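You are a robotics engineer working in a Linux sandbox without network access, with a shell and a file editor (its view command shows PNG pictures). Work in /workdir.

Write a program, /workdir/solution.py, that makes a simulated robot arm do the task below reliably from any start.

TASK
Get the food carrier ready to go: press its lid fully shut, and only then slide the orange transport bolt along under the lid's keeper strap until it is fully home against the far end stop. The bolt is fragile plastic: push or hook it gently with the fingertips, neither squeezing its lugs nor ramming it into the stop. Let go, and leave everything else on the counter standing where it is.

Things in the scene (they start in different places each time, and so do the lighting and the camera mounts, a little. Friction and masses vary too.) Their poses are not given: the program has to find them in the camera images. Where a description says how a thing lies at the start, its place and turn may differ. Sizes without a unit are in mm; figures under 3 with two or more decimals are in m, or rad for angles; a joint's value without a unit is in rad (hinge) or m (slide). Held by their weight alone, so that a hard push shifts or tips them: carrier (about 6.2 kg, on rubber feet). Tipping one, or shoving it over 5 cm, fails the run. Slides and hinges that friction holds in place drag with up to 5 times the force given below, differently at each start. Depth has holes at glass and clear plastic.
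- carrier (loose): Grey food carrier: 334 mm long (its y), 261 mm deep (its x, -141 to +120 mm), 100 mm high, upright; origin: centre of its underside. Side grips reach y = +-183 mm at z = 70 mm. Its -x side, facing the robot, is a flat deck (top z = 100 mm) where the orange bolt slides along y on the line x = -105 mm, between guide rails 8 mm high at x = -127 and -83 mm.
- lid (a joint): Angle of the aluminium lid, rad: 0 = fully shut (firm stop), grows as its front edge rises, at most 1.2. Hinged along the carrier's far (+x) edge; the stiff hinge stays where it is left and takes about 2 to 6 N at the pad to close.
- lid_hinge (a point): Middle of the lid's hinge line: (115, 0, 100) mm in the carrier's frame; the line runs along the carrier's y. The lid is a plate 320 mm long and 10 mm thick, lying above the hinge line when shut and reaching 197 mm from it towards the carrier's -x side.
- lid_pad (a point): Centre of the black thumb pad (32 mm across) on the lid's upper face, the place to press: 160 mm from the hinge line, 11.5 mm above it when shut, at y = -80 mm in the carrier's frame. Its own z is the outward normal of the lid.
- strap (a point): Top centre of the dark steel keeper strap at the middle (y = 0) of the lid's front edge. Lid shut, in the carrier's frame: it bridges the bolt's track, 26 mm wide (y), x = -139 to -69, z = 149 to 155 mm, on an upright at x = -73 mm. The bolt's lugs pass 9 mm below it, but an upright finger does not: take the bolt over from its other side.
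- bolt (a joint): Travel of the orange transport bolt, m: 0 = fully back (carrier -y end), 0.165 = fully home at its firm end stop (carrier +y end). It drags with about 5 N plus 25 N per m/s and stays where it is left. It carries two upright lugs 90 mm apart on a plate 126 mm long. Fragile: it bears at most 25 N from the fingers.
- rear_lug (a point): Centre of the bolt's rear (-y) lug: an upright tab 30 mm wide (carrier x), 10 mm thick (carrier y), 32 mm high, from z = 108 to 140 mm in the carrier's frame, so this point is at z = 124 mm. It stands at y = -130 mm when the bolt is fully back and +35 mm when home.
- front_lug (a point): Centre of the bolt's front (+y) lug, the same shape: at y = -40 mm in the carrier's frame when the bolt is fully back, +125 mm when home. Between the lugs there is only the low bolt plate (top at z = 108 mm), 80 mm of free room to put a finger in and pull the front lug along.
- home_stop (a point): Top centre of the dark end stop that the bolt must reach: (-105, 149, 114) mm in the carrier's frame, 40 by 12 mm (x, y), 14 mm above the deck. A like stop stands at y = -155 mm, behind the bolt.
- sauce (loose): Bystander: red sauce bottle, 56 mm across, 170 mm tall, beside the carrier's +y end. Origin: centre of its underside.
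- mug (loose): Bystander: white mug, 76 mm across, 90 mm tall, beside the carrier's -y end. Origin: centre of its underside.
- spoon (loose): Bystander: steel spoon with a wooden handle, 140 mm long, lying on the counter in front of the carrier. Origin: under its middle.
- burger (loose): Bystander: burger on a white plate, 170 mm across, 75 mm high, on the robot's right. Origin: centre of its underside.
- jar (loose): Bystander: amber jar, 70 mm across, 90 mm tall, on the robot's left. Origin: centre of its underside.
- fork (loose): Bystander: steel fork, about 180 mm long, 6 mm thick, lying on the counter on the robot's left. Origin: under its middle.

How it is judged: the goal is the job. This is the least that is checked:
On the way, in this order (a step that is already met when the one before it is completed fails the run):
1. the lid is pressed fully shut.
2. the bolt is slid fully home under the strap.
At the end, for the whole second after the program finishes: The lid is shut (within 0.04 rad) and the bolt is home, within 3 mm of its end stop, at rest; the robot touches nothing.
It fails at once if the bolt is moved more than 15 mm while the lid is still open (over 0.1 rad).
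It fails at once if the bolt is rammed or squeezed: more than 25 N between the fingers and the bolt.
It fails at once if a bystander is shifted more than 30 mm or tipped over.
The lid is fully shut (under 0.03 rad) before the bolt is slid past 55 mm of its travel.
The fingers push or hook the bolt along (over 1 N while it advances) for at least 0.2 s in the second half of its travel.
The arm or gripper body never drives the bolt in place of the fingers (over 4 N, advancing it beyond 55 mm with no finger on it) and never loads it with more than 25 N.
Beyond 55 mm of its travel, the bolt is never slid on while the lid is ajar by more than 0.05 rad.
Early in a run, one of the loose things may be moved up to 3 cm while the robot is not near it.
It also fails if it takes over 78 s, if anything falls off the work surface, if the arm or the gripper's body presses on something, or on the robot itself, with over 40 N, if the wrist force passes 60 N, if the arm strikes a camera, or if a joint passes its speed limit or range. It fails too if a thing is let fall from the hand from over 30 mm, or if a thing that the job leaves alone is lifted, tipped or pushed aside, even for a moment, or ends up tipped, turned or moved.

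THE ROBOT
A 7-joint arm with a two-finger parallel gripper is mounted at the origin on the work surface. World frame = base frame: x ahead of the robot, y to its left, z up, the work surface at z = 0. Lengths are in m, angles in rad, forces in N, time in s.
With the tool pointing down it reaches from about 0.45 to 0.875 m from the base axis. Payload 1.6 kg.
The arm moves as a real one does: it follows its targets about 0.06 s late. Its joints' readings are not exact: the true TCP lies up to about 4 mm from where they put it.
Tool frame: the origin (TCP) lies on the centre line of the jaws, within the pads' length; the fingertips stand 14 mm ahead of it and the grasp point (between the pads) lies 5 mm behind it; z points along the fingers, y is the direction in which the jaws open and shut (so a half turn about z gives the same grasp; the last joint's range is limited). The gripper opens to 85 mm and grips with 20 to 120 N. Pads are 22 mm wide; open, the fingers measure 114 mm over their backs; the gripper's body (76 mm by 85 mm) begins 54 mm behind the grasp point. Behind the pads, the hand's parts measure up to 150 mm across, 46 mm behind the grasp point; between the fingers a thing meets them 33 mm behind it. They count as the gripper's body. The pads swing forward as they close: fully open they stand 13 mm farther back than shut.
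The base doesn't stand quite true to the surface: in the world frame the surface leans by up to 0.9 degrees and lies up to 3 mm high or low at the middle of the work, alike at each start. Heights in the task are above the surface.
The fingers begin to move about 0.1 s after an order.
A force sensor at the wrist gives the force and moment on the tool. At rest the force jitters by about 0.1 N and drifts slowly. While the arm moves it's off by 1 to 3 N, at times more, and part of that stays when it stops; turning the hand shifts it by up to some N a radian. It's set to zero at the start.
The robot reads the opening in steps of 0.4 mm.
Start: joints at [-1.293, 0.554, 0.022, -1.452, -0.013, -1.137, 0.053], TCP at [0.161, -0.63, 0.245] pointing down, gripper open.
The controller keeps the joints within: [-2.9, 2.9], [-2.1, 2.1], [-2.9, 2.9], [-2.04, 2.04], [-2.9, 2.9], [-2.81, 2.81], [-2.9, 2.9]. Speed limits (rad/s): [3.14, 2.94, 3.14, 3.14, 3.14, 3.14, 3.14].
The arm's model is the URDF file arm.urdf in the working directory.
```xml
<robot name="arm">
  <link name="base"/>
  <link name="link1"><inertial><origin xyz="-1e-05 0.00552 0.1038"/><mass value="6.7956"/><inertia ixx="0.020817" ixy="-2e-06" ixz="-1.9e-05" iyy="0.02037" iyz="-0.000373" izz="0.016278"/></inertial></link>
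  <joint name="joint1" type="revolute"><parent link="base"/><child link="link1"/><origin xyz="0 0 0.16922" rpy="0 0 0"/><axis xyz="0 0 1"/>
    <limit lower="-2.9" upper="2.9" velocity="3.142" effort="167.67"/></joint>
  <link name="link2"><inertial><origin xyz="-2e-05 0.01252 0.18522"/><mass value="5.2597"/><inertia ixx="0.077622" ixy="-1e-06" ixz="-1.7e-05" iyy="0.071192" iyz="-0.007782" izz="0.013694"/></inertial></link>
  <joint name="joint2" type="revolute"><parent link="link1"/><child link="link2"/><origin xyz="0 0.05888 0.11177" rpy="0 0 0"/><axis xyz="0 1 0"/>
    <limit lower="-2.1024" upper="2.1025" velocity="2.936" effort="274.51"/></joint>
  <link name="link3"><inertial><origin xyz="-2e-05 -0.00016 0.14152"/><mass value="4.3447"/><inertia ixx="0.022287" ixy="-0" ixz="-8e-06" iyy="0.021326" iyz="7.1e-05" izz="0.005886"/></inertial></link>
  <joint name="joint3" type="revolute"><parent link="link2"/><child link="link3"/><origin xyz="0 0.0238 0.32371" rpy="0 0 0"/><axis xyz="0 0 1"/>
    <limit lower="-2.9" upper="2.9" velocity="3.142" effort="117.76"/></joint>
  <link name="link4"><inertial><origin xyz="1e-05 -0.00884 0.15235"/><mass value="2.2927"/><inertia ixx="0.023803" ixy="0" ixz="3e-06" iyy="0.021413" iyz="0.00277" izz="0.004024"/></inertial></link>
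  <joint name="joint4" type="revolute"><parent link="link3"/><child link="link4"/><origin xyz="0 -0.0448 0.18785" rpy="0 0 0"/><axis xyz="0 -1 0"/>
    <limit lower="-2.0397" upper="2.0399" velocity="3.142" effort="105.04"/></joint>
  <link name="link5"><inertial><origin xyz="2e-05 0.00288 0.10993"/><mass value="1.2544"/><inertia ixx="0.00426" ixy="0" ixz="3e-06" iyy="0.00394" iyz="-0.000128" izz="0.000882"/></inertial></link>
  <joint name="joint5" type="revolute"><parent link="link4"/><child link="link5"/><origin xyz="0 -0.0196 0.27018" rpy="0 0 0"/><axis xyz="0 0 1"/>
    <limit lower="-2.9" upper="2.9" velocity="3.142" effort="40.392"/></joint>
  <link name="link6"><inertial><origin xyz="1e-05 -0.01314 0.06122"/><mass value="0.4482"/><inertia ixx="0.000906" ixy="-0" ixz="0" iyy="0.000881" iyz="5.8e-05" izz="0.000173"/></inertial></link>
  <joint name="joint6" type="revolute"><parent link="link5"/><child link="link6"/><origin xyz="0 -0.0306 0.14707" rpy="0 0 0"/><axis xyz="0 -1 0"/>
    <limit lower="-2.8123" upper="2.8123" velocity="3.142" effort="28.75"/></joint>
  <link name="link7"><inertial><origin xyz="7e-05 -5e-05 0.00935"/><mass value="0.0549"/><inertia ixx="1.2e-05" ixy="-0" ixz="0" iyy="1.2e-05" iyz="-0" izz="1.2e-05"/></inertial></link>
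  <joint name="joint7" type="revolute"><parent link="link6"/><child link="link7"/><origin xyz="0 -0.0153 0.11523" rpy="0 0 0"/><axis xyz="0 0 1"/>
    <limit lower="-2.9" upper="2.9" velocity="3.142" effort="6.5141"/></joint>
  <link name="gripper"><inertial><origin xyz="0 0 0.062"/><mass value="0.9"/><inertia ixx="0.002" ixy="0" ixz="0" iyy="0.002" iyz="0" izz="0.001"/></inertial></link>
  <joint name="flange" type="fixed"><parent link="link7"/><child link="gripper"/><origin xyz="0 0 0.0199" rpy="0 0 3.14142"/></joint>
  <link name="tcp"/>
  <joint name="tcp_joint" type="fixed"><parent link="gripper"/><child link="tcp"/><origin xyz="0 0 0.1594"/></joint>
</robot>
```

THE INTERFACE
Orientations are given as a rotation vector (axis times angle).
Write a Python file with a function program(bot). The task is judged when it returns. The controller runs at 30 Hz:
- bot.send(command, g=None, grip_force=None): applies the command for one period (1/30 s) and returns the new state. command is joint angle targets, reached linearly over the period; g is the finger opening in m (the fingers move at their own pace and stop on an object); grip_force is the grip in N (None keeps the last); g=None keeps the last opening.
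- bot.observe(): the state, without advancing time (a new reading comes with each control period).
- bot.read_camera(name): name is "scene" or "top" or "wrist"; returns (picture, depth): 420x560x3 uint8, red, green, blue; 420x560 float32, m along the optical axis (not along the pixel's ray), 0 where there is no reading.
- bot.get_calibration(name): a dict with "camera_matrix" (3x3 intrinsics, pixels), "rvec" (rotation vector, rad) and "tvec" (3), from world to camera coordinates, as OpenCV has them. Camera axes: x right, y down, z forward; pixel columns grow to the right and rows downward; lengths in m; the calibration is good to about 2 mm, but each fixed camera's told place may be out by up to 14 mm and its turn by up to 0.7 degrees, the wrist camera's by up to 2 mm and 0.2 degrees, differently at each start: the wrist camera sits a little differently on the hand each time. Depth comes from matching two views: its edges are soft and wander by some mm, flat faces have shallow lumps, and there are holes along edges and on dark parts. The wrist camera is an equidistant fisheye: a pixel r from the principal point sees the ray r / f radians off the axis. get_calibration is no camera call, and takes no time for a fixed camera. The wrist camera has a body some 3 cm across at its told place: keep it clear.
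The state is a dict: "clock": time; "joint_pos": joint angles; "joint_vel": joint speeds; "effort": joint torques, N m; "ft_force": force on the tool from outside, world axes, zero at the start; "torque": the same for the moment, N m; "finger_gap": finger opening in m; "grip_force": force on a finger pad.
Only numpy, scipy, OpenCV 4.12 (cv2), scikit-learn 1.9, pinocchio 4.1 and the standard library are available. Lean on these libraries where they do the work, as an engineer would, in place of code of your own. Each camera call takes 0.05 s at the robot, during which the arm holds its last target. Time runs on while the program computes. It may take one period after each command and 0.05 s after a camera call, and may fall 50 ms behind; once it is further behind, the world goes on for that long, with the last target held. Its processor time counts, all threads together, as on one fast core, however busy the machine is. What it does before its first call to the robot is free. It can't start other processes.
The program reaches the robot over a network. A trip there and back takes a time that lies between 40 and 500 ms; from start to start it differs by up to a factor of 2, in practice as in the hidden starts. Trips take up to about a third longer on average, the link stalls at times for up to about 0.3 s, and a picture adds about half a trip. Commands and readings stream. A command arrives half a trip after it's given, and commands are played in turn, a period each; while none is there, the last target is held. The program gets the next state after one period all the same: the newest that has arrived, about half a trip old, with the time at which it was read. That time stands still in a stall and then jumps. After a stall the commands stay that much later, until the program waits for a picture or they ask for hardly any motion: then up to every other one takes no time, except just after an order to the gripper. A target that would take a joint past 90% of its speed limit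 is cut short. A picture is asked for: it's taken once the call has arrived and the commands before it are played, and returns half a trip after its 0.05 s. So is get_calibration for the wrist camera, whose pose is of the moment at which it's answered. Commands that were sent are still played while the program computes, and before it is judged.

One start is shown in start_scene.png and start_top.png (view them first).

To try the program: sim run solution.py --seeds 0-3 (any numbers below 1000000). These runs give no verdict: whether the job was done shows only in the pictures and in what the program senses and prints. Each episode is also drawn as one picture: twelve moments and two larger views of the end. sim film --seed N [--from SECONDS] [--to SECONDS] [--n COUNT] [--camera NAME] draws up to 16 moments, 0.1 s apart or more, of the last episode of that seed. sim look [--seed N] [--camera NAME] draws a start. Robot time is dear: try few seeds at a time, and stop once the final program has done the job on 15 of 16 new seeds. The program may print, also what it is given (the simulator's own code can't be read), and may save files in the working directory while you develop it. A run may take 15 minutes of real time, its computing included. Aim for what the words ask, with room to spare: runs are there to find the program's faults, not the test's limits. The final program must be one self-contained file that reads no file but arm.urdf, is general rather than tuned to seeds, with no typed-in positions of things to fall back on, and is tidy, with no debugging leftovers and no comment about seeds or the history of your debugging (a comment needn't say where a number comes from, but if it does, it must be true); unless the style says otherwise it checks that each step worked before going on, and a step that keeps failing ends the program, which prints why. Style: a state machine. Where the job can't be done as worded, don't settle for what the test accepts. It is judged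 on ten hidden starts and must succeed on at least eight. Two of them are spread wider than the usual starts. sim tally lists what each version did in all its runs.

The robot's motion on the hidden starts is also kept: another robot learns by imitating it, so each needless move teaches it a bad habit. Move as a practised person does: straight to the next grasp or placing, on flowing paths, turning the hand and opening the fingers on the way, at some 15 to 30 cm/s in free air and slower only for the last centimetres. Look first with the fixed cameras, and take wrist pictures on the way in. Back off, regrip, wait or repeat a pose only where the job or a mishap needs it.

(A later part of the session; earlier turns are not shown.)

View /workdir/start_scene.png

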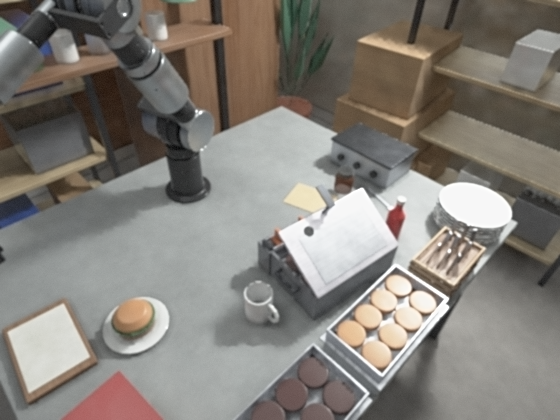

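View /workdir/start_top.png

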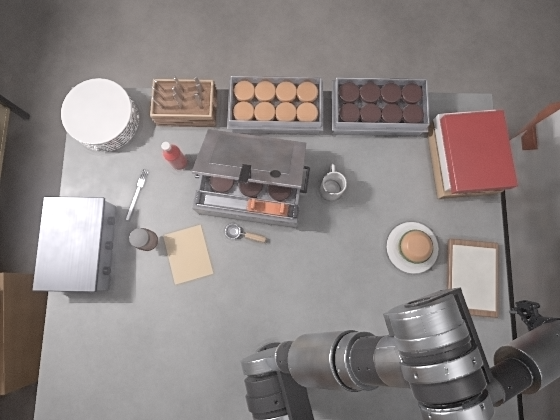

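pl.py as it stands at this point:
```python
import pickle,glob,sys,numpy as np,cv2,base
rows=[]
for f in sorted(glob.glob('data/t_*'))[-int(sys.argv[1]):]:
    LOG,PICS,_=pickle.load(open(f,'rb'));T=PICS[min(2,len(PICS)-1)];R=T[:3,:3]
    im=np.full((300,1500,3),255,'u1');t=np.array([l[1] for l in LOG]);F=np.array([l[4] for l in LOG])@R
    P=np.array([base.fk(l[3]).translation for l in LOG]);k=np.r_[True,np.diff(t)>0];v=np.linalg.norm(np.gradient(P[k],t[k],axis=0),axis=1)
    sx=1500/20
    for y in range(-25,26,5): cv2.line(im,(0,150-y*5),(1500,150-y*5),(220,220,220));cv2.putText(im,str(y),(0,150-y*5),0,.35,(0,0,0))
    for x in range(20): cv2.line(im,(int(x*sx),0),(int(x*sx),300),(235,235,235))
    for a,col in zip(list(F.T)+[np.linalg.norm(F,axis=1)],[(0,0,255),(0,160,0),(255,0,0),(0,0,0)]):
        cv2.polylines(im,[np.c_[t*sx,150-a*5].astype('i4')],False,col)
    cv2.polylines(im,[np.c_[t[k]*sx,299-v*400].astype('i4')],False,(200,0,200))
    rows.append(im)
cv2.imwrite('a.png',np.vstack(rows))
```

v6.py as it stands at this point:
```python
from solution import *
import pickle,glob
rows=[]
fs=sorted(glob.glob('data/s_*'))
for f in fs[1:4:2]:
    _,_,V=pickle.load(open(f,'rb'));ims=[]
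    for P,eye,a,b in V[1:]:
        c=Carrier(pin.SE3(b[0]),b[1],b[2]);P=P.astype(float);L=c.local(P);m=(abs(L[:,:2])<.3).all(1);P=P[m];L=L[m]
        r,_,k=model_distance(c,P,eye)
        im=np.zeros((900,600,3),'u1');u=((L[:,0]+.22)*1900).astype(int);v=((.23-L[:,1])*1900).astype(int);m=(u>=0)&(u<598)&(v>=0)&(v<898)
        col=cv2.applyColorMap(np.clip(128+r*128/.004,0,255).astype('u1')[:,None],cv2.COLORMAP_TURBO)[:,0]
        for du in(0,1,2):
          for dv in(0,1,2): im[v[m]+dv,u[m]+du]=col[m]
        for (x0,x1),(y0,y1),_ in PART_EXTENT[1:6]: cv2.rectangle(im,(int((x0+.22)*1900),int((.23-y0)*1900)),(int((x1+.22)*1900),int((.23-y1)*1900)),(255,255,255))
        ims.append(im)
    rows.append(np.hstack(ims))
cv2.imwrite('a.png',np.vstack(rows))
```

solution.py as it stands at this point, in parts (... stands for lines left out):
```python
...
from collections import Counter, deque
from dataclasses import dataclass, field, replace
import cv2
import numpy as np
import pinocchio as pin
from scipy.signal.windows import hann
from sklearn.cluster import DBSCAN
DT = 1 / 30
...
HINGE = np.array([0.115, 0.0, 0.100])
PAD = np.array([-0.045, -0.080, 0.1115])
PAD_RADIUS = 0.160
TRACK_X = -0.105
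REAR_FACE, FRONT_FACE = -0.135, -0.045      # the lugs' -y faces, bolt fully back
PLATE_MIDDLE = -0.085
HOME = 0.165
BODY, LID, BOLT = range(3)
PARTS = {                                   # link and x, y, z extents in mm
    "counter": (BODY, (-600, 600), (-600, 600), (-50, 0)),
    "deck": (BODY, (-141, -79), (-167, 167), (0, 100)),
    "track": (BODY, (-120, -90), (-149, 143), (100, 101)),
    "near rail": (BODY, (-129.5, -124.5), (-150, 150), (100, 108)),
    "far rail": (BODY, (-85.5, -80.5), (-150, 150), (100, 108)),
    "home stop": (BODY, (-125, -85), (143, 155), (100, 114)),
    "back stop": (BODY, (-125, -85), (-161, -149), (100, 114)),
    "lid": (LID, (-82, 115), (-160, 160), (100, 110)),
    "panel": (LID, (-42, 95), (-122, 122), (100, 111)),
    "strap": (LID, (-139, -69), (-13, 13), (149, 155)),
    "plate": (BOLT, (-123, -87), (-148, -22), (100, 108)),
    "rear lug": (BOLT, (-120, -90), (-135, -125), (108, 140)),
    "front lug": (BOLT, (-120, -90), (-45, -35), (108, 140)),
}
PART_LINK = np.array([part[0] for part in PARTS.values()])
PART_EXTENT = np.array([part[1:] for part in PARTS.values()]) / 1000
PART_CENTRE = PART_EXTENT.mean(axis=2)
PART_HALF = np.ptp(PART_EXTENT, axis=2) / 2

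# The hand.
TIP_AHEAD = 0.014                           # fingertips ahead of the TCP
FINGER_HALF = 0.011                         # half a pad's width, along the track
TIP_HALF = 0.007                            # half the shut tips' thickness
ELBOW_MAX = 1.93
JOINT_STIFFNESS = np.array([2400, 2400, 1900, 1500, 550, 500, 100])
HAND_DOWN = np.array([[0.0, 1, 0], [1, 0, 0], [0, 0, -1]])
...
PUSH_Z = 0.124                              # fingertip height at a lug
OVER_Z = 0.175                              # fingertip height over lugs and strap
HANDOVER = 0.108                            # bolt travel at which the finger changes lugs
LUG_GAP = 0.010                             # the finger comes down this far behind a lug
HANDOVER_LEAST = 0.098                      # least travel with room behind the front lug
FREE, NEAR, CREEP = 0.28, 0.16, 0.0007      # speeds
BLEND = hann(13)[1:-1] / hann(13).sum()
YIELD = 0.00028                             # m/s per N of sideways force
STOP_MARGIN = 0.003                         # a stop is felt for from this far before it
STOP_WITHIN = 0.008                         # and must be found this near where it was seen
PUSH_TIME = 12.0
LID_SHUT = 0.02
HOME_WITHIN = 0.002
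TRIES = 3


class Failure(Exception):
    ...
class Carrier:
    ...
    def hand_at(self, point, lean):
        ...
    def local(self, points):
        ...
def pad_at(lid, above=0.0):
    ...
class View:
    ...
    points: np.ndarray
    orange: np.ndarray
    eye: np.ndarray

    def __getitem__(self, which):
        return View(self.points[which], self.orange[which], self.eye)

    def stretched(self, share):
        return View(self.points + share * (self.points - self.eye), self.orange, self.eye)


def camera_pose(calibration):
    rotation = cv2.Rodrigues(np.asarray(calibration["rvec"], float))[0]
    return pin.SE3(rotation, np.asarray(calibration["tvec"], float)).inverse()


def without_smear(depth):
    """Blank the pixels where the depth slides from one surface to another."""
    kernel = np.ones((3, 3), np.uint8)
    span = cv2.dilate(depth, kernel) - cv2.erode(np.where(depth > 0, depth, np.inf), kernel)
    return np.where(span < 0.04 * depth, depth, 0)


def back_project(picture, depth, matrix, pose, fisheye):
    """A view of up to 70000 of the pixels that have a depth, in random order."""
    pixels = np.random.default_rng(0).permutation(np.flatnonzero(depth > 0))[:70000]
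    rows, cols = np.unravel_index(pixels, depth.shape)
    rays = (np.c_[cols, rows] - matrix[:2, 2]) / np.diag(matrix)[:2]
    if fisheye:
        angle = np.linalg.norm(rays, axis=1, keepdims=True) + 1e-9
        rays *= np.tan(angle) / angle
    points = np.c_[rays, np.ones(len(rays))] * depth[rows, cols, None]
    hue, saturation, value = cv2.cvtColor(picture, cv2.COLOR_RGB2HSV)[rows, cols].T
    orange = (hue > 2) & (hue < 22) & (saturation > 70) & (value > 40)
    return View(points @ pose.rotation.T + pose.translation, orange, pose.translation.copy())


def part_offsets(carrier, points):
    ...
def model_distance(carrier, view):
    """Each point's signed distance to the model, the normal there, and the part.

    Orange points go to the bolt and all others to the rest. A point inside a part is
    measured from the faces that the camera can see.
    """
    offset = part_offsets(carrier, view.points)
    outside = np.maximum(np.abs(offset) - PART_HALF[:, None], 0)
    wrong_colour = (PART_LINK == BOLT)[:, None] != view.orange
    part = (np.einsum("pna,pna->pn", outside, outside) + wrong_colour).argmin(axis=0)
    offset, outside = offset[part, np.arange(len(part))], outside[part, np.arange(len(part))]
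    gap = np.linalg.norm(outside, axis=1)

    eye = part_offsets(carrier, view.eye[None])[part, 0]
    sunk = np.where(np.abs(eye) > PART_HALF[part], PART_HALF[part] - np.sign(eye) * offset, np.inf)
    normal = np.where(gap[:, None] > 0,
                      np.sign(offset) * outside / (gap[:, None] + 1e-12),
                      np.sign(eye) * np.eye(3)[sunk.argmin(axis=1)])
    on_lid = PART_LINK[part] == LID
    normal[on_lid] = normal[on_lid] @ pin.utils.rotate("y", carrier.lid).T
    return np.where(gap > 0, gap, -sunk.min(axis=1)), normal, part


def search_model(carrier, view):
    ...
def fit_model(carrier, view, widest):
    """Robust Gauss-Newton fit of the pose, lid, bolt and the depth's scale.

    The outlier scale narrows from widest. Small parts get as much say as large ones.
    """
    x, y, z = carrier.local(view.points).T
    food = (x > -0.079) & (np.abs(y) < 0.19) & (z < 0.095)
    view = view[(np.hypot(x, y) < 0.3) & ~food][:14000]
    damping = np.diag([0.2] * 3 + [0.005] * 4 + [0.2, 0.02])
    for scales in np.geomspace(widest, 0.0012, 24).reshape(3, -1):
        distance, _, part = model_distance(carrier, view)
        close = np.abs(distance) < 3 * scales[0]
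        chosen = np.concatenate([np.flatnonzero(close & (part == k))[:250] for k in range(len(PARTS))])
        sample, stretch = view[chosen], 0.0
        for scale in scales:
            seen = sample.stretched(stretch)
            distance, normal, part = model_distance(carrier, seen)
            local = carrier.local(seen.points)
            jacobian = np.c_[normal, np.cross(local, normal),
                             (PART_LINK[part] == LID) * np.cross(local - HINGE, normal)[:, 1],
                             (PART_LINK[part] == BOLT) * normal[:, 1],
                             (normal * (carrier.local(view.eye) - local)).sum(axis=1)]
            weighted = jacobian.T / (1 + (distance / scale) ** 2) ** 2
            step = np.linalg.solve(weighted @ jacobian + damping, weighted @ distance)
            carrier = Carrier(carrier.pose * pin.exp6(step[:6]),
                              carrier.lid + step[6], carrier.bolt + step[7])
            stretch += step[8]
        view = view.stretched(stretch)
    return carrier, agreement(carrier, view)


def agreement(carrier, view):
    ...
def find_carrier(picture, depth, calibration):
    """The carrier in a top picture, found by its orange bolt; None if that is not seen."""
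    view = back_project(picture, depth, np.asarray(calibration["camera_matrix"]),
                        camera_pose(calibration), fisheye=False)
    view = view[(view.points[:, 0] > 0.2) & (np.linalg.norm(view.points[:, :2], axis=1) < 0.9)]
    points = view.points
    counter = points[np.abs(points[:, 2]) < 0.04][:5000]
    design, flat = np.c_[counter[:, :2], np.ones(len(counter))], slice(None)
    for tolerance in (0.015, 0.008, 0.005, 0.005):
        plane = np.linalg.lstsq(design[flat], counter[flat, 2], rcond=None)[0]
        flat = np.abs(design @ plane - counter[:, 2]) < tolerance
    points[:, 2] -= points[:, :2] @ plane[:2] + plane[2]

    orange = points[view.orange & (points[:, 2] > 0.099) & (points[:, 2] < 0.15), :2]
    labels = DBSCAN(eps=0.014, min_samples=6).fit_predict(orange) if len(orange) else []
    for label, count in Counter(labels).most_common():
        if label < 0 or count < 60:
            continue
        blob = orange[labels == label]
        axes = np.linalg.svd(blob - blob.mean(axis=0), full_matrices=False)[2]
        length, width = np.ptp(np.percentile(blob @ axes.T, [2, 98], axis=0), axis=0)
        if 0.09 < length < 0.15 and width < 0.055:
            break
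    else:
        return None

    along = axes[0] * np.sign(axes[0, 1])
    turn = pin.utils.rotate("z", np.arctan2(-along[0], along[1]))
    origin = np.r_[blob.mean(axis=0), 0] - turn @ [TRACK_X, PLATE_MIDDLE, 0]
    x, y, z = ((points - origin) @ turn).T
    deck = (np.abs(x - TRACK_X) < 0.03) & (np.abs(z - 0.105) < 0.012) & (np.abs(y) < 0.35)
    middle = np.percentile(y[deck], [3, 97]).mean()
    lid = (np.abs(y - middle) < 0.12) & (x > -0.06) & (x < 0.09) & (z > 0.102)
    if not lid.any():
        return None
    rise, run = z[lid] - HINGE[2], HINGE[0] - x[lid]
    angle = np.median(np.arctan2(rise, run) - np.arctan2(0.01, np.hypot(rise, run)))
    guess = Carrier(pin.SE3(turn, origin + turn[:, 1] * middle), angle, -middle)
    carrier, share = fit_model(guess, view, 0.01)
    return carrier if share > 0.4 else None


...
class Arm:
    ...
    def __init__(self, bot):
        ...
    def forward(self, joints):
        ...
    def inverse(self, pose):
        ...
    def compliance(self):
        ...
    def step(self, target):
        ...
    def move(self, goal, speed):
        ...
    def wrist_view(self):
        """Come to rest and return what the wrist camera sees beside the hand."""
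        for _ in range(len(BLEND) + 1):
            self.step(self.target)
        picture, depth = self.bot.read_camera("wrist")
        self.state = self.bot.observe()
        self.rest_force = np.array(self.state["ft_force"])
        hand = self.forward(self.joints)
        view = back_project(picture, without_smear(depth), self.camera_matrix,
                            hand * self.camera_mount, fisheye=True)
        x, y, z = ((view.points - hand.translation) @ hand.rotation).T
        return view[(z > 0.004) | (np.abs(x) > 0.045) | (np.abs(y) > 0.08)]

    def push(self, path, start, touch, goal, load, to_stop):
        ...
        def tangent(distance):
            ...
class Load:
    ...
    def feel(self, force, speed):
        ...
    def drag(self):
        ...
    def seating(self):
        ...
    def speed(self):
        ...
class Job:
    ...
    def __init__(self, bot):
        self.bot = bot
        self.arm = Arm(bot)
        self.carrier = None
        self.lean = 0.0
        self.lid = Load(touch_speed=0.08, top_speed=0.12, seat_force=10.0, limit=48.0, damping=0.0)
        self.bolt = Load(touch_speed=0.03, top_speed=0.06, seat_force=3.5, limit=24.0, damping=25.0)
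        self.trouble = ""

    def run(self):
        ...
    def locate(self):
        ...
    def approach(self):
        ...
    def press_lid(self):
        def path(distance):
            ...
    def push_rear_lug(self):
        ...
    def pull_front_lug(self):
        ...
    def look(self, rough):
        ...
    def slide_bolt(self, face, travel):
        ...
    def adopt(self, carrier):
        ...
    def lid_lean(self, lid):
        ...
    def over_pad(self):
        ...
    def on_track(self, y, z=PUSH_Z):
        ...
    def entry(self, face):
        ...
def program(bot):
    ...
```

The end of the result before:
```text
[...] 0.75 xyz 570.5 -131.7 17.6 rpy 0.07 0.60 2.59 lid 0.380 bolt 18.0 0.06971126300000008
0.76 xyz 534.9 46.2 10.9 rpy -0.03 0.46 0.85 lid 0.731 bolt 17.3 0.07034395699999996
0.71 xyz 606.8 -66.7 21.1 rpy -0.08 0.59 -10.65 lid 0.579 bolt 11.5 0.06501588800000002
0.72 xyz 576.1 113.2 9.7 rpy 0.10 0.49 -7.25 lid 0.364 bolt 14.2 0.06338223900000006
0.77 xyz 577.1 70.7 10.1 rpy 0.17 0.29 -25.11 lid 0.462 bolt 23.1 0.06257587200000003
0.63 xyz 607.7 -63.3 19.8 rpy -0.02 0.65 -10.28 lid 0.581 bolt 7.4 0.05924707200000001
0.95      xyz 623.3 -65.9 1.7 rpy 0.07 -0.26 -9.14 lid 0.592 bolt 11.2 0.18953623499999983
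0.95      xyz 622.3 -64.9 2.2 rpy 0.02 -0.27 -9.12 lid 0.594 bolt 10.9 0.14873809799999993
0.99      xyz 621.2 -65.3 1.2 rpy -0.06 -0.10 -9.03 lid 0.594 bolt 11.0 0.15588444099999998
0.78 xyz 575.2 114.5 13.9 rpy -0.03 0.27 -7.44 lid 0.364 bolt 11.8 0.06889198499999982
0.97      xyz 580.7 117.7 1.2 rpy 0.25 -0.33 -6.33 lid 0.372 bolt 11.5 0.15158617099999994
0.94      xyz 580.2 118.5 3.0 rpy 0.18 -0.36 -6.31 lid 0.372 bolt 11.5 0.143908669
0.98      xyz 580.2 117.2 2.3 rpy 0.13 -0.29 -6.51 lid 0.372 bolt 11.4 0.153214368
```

```bash
cd /workdir; python3 - <<'E'
s=open('solution.py').read()
s=s.replace("(normal * (carrier.local(view.eye) - local)).sum(axis=1)]","np.isin(part, BROAD) * (normal[:, 2] > 0.99) * (carrier.local(view.eye) - local)[:, 2]]")
s=s.replace("""            step = np.linalg.solve(weighted @ jacobian + damping, weighted @ distance)""","""            full = np.c_[jacobian[:, :8], (normal * (carrier.local(view.eye) - local)).sum(axis=1)]
            step = np.linalg.solve(weighted @ full + damping, weighted @ distance)""")
s=s.replace("PART_LINK = ","BROAD = [0, 1, 2, 9, 10]\nPART_LINK = ")
open('try1.py','w').write(s)
s=open('solution.py').read()
open('try2.py','w').write(s.replace("[0.2, 0.02]","[0.2, 1e9]"))
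E
export OMP_NUM_THREADS=1 OPENBLAS_NUM_THREADS=1; for i in 1 2; do sed "s/solution/try$i/g" v5.py > v5t.py; python3 v5t.py; done
```

```text
0.81 xyz 581.9 -25.2 9.1 rpy -0.02 0.18 8.82 lid 0.464 bolt 13.0 0.06890126100000005
0.73 xyz 574.3 -17.7 8.9 rpy 0.12 0.15 -7.00 lid 0.584 bolt 18.7 0.06084183799999998
0.78 xyz 561.8 -27.5 10.4 rpy 0.05 0.37 2.50 lid 0.663 bolt 27.9 0.06325082999999998
0.76 xyz 570.7 -132.0 15.7 rpy 0.07 0.58 2.56 lid 0.381 bolt 18.0 0.06440926999999996
0.76 xyz 534.9 46.1 11.0 rpy -0.03 0.46 0.84 lid 0.731 bolt 17.4 0.058715294999999945
0.72 xyz 608.1 -66.4 15.7 rpy -0.10 0.49 -10.71 lid 0.584 bolt 11.3 0.05903327599999986
0.71 xyz 579.1 117.7 -3.6 rpy 0.17 0.17 -7.08 lid 0.372 bolt 10.3 0.06288032100000018
0.76 xyz 579.3 69.7 -5.6 rpy 0.10 -0.07 -25.14 lid 0.472 bolt 24.3 0.06915034100000006
0.65 xyz 609.6 -63.7 12.0 rpy -0.08 0.25 -10.35 lid 0.589 bolt 6.6 0.08338995299999996
0.97      xyz 622.2 -68.2 -3.1 rpy 0.14 -0.96 -8.97 lid 0.608 bolt 11.8 0.17168821199999984
0.97      xyz 623.0 -64.7 -0.8 rpy 0.12 -0.70 -9.03 lid 0.603 bolt 11.0 0.16459494200000013
0.99      xyz 621.5 -65.4 0.7 rpy 0.03 -0.24 -9.03 lid 0.597 bolt 11.4 0.12870602399999997
0.75 xyz 576.3 114.8 7.3 rpy -0.02 0.13 -7.48 lid 0.368 bolt 10.6 0.05823096799999994
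0.98      xyz 580.6 117.1 -0.6 rpy 0.28 -0.52 -6.10 lid 0.376 bolt 11.9 0.13756039999999992
0.99      xyz 581.0 118.2 1.1 rpy 0.26 -0.44 -6.24 lid 0.374 bolt 12.0 0.13741426299999993
0.99      xyz 580.5 117.5 1.3 rpy 0.23 -0.44 -6.25 lid 0.374 bolt 11.7 0.14068211799999997
0.81 xyz 583.6 -25.7 0.2 rpy -0.01 0.02 8.84 lid 0.471 bolt 12.6 0.0693613460000001
0.73 xyz 576.0 -17.9 -0.2 rpy 0.16 -0.03 -6.96 lid 0.592 bolt 18.5 0.05745156099999993
0.78 xyz 563.9 -27.3 0.5 rpy 0.07 0.01 2.59 lid 0.671 bolt 27.1 0.06014227999999999
0.75 xyz 572.9 -132.8 0.2 rpy 0.08 0.22 2.38 lid 0.391 bolt 15.3 0.059450829999999955
0.75 xyz 536.7 44.9 -0.3 rpy 0.00 0.14 0.83 lid 0.742 bolt 18.4 0.055469532999999904
0.75 xyz 612.1 -67.1 0.3 rpy -0.12 -0.03 -10.88 lid 0.596 bolt 10.5 0.05978611700000003
0.72 xyz 578.4 117.4 -0.2 rpy 0.15 0.22 -7.10 lid 0.369 bolt 10.5 0.061972660999999984
0.77 xyz 578.5 70.3 0.8 rpy 0.15 0.08 -25.12 lid 0.468 bolt 23.6 0.06324156800000003
0.63 xyz 612.6 -63.8 0.3 rpy -0.01 -0.10 -10.27 lid 0.599 bolt 5.7 0.06067307100000008
0.97      xyz 623.2 -66.4 0.9 rpy 0.09 -0.34 -9.13 lid 0.594 bolt 11.5 0.14993107699999997
0.96      xyz 622.9 -65.1 1.6 rpy 0.03 -0.27 -9.08 lid 0.593 bolt 11.0 0.1294343459999998
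0.96      xyz 621.9 -65.4 1.2 rpy 0.01 -0.19 -9.06 lid 0.594 bolt 11.2 0.136006077
0.76 xyz 577.7 115.6 -0.0 rpy -0.04 0.05 -7.50 lid 0.372 bolt 9.9 0.052839387000000126
0.98      xyz 580.9 117.9 0.5 rpy 0.31 -0.37 -6.09 lid 0.374 bolt 11.6 0.14086834799999992
0.98      xyz 581.4 118.8 1.2 rpy 0.27 -0.35 -5.93 lid 0.372 bolt 12.0 0.14244768400000019
0.99      xyz 580.6 117.7 1.4 rpy 0.23 -0.40 -6.18 lid 0.374 bolt 11.7 0.14433710199999972
```

```bash
cd /workdir; rm try1.py try2.py v5t.py; python3 - <<'E'
s=open('solution.py').read()
s=s.replace('''
    def stretched(self, share):
        return View(self.points + share * (self.points - self.eye), self.orange, self.eye)
''','')
s=s.replace("fit of the pose, lid, bolt and the depth's scale.","fit of pose, lid and bolt; returns it and its agreement.")
s=s.replace("[0.2, 0.02]","[0.2]").replace("sample, stretch = view[chosen], 0.0","sample = view[chosen]\n        ")
s=s.replace("sample = view[chosen]\n        \n","sample = view[chosen]\n")
s=s.replace("""            seen = sample.stretched(stretch)
            distance, normal, part = model_distance(carrier, seen)
            local = carrier.local(seen.points)
""","""            distance, normal, part = model_distance(carrier, sample)
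            local = carrier.local(sample.points)
""")
s=s.replace("""normal[:, 1],
                             (normal * (carrier.local(view.eye) - local)).sum(axis=1)]""","normal[:, 1]]")
s=s.replace("""            stretch += step[8]
        view = view.stretched(stretch)
""","")
s=s.replace("def back_project(picture, depth, matrix, pose, fisheye):\n    \"\"\"A view of up to 70000 of the pixels","def back_project(picture, depth, matrix, pose, fisheye, count=None):\n    \"\"\"A view of up to count of the pixels").replace("[:70000]","[:count]").replace("fisheye=True)","fisheye=True, count=50000)").replace("count < 60","count < 150").replace("eps=0.014","eps=0.01")
s=s.replace("seat_force=10.0","seat_force=14.0").replace("STOP_WITHIN = 0.008","STOP_WITHIN = 0.010")
open('solution.py','w').write(s)
E
cat solution.py dbg.py > t2.py; sim run t2.py --seeds 6-11; python3 pl.py 6
```

View /workdir/a.png

```text
seed 6: ran (22.32 s, 0.53 s of it while the program computed)
  peaks (forces smoothed over 0.04 s; joint_speed as a share of its limit): {'wrist_N': 16.51, 'joint_speed': 0.27}
  printed:
          share 0.76
    t=0.0 xyz 537.0 46.1 0.1 rpy 0.07 0.09 0.85 lid 0.739 bolt 15.7 lean 0.32
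          share 0.97
    t=3.6 xyz 543.9 45.8 4.5 rpy 0.28 -0.47 1.24 lid 0.749 bolt 19.6 lean 0.28
      lid True drag 4.4 maxF 14.0 took 3.1 end-goal 4.4 mm
          share 0.99
    t=8.7 xyz 541.5 46.6 2.6 rpy 0.15 -0.15 0.96 lid 0.001 bolt 19.2 lean 0.28
      push True drag 12.5 maxF 15.1 took 2.1 end-goal -17.7 mm
          share 0.99
    t=13.2 xyz 543.6 46.4 2.8 rpy 0.15 -0.24 0.78 lid 0.000 bolt 103.3 lean 0.28
      pull True drag 12.1 maxF 14.4 took 5.7 end-goal 1.8 mm
          share 0.97
    t=20.9 xyz 542.9 46.7 0.5 rpy 0.07 0.01 1.07 lid 0.001 bolt 165.6 lean 0.28
    Done: the lid is shut and the bolt is home.
seed 7: ran (20.03 s, 0.68 s of it while the program computed)
  peaks (forces smoothed over 0.04 s; joint_speed as a share of its limit): {'wrist_N': 17.02, 'joint_speed': 0.21}
  printed:
          share 0.77
    t=0.0 xyz 578.6 68.8 0.8 rpy 0.14 -0.15 -24.93 lid 0.465 bolt 24.4 lean 0.32
          share 0.98
    t=3.5 xyz 579.5 67.4 3.3 rpy 0.35 -0.50 -24.60 lid 0.473 bolt 26.7 lean 0.32
      lid True drag 3.7 maxF 13.6 took 2.2 end-goal 3.2 mm
          share 0.99
    t=7.7 xyz 577.4 68.3 1.7 rpy 0.22 -0.28 -24.72 lid -0.000 bolt 26.7 lean 0.36
      push True drag 9.1 maxF 11.5 took 2.0 end-goal -10.3 mm
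          share 0.97
    t=12.3 xyz 583.3 72.4 2.5 rpy 0.20 -0.37 -21.96 lid 0.000 bolt 103.5 lean 0.28
      pull True drag 9.1 maxF 11.8 took 4.6 end-goal 1.1 mm
          share 0.96
    t=18.6 xyz 582.7 68.3 0.1 rpy -0.01 -0.14 -23.93 lid 0.001 bolt 164.7 lean 0.32
    Done: the lid is shut and the bolt is home.
seed 8: ran (23.81 s, 0.62 s of it while the program computed)
  peaks (forces smoothed over 0.04 s; joint_speed as a share of its limit): {'wrist_N': 22.18, 'joint_speed': 0.34}
  printed:
          share 0.76
    t=0.0 xyz 594.6 118.3 0.5 rpy 0.25 -0.11 5.13 lid 0.690 bolt 10.8 lean 0.08
          share 0.90
    t=3.9 xyz 595.8 125.6 3.6 rpy 0.24 -0.63 6.16 lid 0.701 bolt 11.9 lean 0.08
      lid True drag 4.2 maxF 17.1 took 2.3 end-goal 3.2 mm
          share 0.99
    t=8.4 xyz 593.3 125.6 2.1 rpy 0.04 -0.33 6.23 lid 0.000 bolt 11.9 lean 0.08
      push True drag 12.1 maxF 14.5 took 2.2 end-goal -20.3 mm
          share 0.99
    t=13.2 xyz 595.6 125.0 2.6 rpy 0.09 -0.36 5.77 lid 0.001 bolt 102.5 lean 0.08
      pull True drag 11.8 maxF 14.2 took 7.3 end-goal 2.4 mm
          share 0.96
    t=22.4 xyz 594.1 124.3 0.9 rpy -0.03 -0.16 5.63 lid 0.001 bolt 165.7 lean 0.08
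    Done: the lid is shut and the bolt is home.
seed 9: ran (19.99 s, 0.61 s of it while the program computed)
  peaks (forces smoothed over 0.04 s; joint_speed as a share of its limit): {'wrist_N': 18.59, 'joint_speed': 0.31}
  printed:
          share 0.72
    t=0.0 xyz 551.8 -99.5 0.6 rpy 0.21 0.05 -6.06 lid 0.634 bolt 27.2 lean 0.24
          share 0.98
    t=3.0 xyz 540.2 -107.9 3.3 rpy 0.24 -0.33 -5.32 lid 0.638 bolt 28.4 lean 0.28
      lid True drag 3.9 maxF 15.3 took 2.4 end-goal 2.9 mm
          share 0.98
    t=7.4 xyz 539.2 -105.3 3.1 rpy 0.19 -0.25 -5.40 lid -0.000 bolt 27.5 lean 0.28
      push True drag 9.6 maxF 11.8 took 2.0 end-goal -10.6 mm
          share 0.99
    t=11.7 xyz 541.7 -105.6 2.9 rpy 0.21 -0.32 -5.11 lid 0.000 bolt 105.9 lean 0.28
      pull True drag 8.9 maxF 13.9 took 5.0 end-goal 2.1 mm
          share 0.97
    t=18.6 xyz 543.2 -104.7 1.4 rpy 0.16 -0.20 -4.67 lid -0.000 bolt 165.7 lean 0.28
    Done: the lid is shut and the bolt is home.
seed 10: ran (20.64 s, 0.57 s of it while the program computed)
  peaks (forces smoothed over 0.04 s; joint_speed as a share of its limit): {'wrist_N': 20.29, 'joint_speed': 0.29}
  printed:
          share 0.75
    t=0.0 xyz 545.8 -136.8 0.7 rpy 0.14 0.05 -32.09 lid 0.553 bolt 1.1 lean 0.32
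          share 0.97
    t=2.9 xyz 546.6 -140.3 3.2 rpy 0.19 -0.36 -31.16 lid 0.556 bolt 4.4 lean 0.28
      lid True drag 3.7 maxF 15.3 took 2.7 end-goal 2.6 mm
          share 0.99
    t=7.7 xyz 545.6 -137.9 2.1 rpy 0.11 -0.22 -31.08 lid 0.001 bolt 4.0 lean 0.32
      push True drag 12.2 maxF 15.5 took 2.4 end-goal -10.2 mm
          share 0.96
    t=12.4 xyz 551.6 -135.2 2.2 rpy 0.11 -0.29 -28.08 lid 0.000 bolt 103.8 lean 0.28
      pull True drag 11.9 maxF 14.9 took 5.0 end-goal 2.4 mm
          share 0.98
    t=19.2 xyz 548.5 -140.3 0.1 rpy 0.01 -0.09 -30.84 lid 0.000 bolt 165.9 lean 0.28
    Done: the lid is shut and the bolt is home.
seed 11: ran (20.67 s, 0.57 s of it while the program computed)
  peaks (forces smoothed over 0.04 s; joint_speed as a share of its limit): {'wrist_N': 20.13, 'joint_speed': 0.24}
  printed:
          share 0.72
    t=0.0 xyz 559.1 39.3 -0.3 rpy -0.05 0.16 -28.98 lid 0.404 bolt 29.6 lean 0.44
          share 0.98
    t=3.3 xyz 576.0 34.7 1.9 rpy 0.38 -0.46 -28.66 lid 0.410 bolt 28.2 lean 0.36
      lid True drag 4.1 maxF 14.6 took 2.2 end-goal 1.8 mm
          share 0.99
    t=7.6 xyz 574.2 36.3 0.9 rpy 0.20 -0.38 -28.50 lid -0.000 bolt 27.9 lean 0.36
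      push True drag 12.0 maxF 14.4 took 2.0 end-goal -10.6 mm
          share 0.96
    t=11.9 xyz 580.5 40.6 1.9 rpy 0.21 -0.49 -25.05 lid -0.001 bolt 103.0 lean 0.32
      pull True drag 12.6 maxF 15.3 took 5.3 end-goal 2.9 mm
          share 0.97
    t=19.3 xyz 574.6 35.0 -1.2 rpy 0.05 -0.19 -28.83 lid 0.000 bolt 165.5 lean 0.36
    Done: the lid is shut and the bolt is home.
seed 6 drawn, picture: /workdir/pics/film_22_6.png
seed 7 drawn, picture: /workdir/pics/film_22_7.png
seed 8 drawn, picture: /workdir/pics/film_22_8.png
seed 9 drawn, picture: /workdir/pics/film_22_9.png
seed 10 drawn, picture: /workdir/pics/film_22_10.png
seed 11 drawn, picture: /workdir/pics/film_22_11.png
6 run
```

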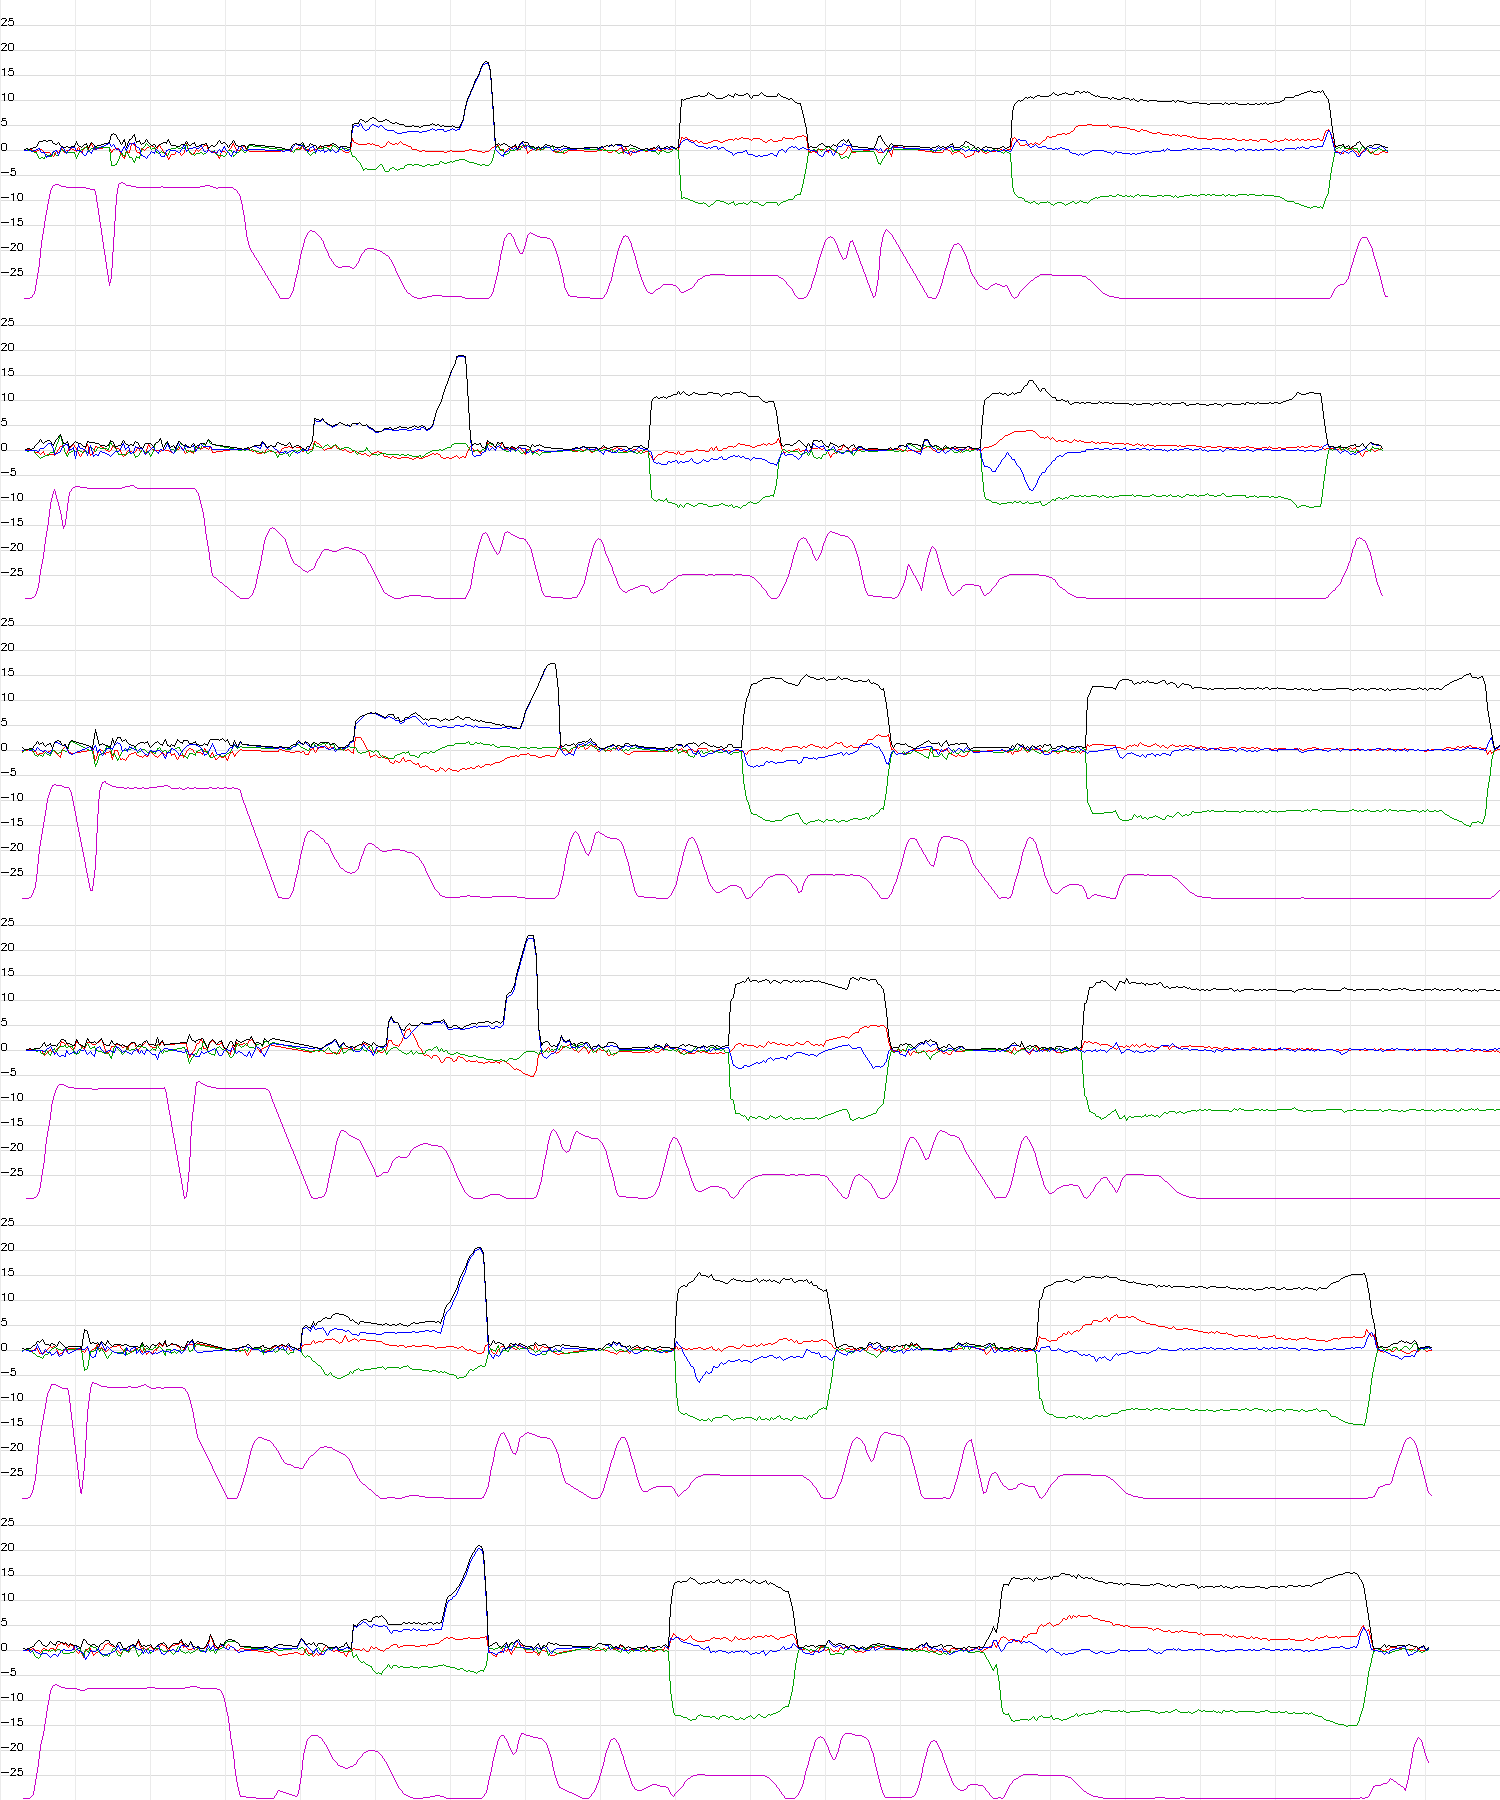

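```bash
cd /workdir; cat > v6.py <<'E'
from solution import *
import pickle,glob,base
rows=[];raw=[]
fs=sorted(glob.glob('data/t_*'))
for f in fs:
    LOG,PICS,V=pickle.load(open(f,'rb'))
    l=[l for l in LOG if l[0]=='pull'][-40];d=PICS[2][:3,1]
    J=pin.computeFrameJacobian(base.MODEL,base.DATA,l[3],base.TCP,pin.LOCAL_WORLD_ALIGNED)[:3]
    print('sag %.1f model %.1f F %.1f'%((base.fk(l[2]).translation-base.fk(l[3]).translation)@d*1e3,-(d@(J/JOINT_STIFFNESS@J.T)@d)*(l[4]@d)*1e3,l[4]@d),((l[3]-l[2])*1e3).round(1),(J.T@l[4]).round(1))
for f in fs[-3:]:
    LOG,PICS,V=pickle.load(open(f,'rb'))
    P,O,eye,a,b,R=V[3]
    c=Carrier(pin.SE3(b[0]),b[1],b[2]);v=View(P,O,eye);L=c.local(P);m=(abs(L[:,:2])<.3).all(1);v=v[m];L=L[m]
    r,_,k=model_distance(c,v)
    im=np.zeros((600,560,3),'u1');u=((L[:,0]+.17)*3500).astype(int);w=((.2-L[:,1])*3500).astype(int);m=(u>=0)&(u<558)&(w>=0)&(w<598)
    col=cv2.applyColorMap(np.clip(128+r*128/.004,0,255).astype('u1')[:,None],cv2.COLORMAP_TURBO)[:,0]
    for du in(0,1,2):
      for dv in(0,1,2): im[w[m]+dv,u[m]+du]=col[m]
    for (x0,x1),(y0,y1),_ in PART_EXTENT[[1,3,4,5,7]]: cv2.rectangle(im,(int((x0+.17)*3500),int((.2-y0)*3500)),(int((x1+.17)*3500),int((.2-y1)*3500)),(255,255,255))
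    h=cv2.cvtColor(R[0],cv2.COLOR_RGB2HSV);o=(h[...,0]>2)&(h[...,0]<22)&(h[...,1]>70)&(h[...,2]>40);k=R[0].copy();k[o]=(0,255,0)
    rows.append(np.vstack([im,R[0][...,::-1],k[...,::-1]]))
cv2.imwrite('a.png',np.hstack(rows))
E
python3 v6.py
```

View /workdir/a.png

```text
sag 4.6 model 3.5 F -8.8 [-2.1 -0.1 -3.6 -2.2 -4.9 -1.9  0. ] [-4.4  0.4 -4.5 -2.4 -2.1 -1.2 -0. ]
sag 3.6 model 2.9 F -9.1 [-2.1 -2.1 -2.7 -2.7 -4.8  1.3 -0.3] [-4.1  0.2 -4.3 -0.6 -2.3 -0.2  0. ]
sag 5.0 model 4.1 F -12.1 [-2.6 -0.1 -4.1 -2.2 -5.7 -1.2 -0.3] [-5.3  0.6 -5.7 -2.3 -2.9 -1.  -0. ]
sag 5.6 model 4.5 F -12.0 [-2.8 -0.  -4.  -2.3 -6.2 -2.3 -0.2] [-6.   0.6 -6.3 -2.6 -2.4 -1.3 -0. ]
sag 5.4 model 4.5 F -11.8 [-2.8 -0.2 -4.  -2.2 -6.2 -1.6  0. ] [-5.9  0.4 -6.1 -2.1 -3.  -0.9  0. ]
sag 5.9 model 4.8 F -12.4 [-2.7 -0.1 -4.4 -3.3 -5.6 -3.4  0. ] [-5.9  0.9 -6.  -3.6 -3.  -1.6  0. ]
```

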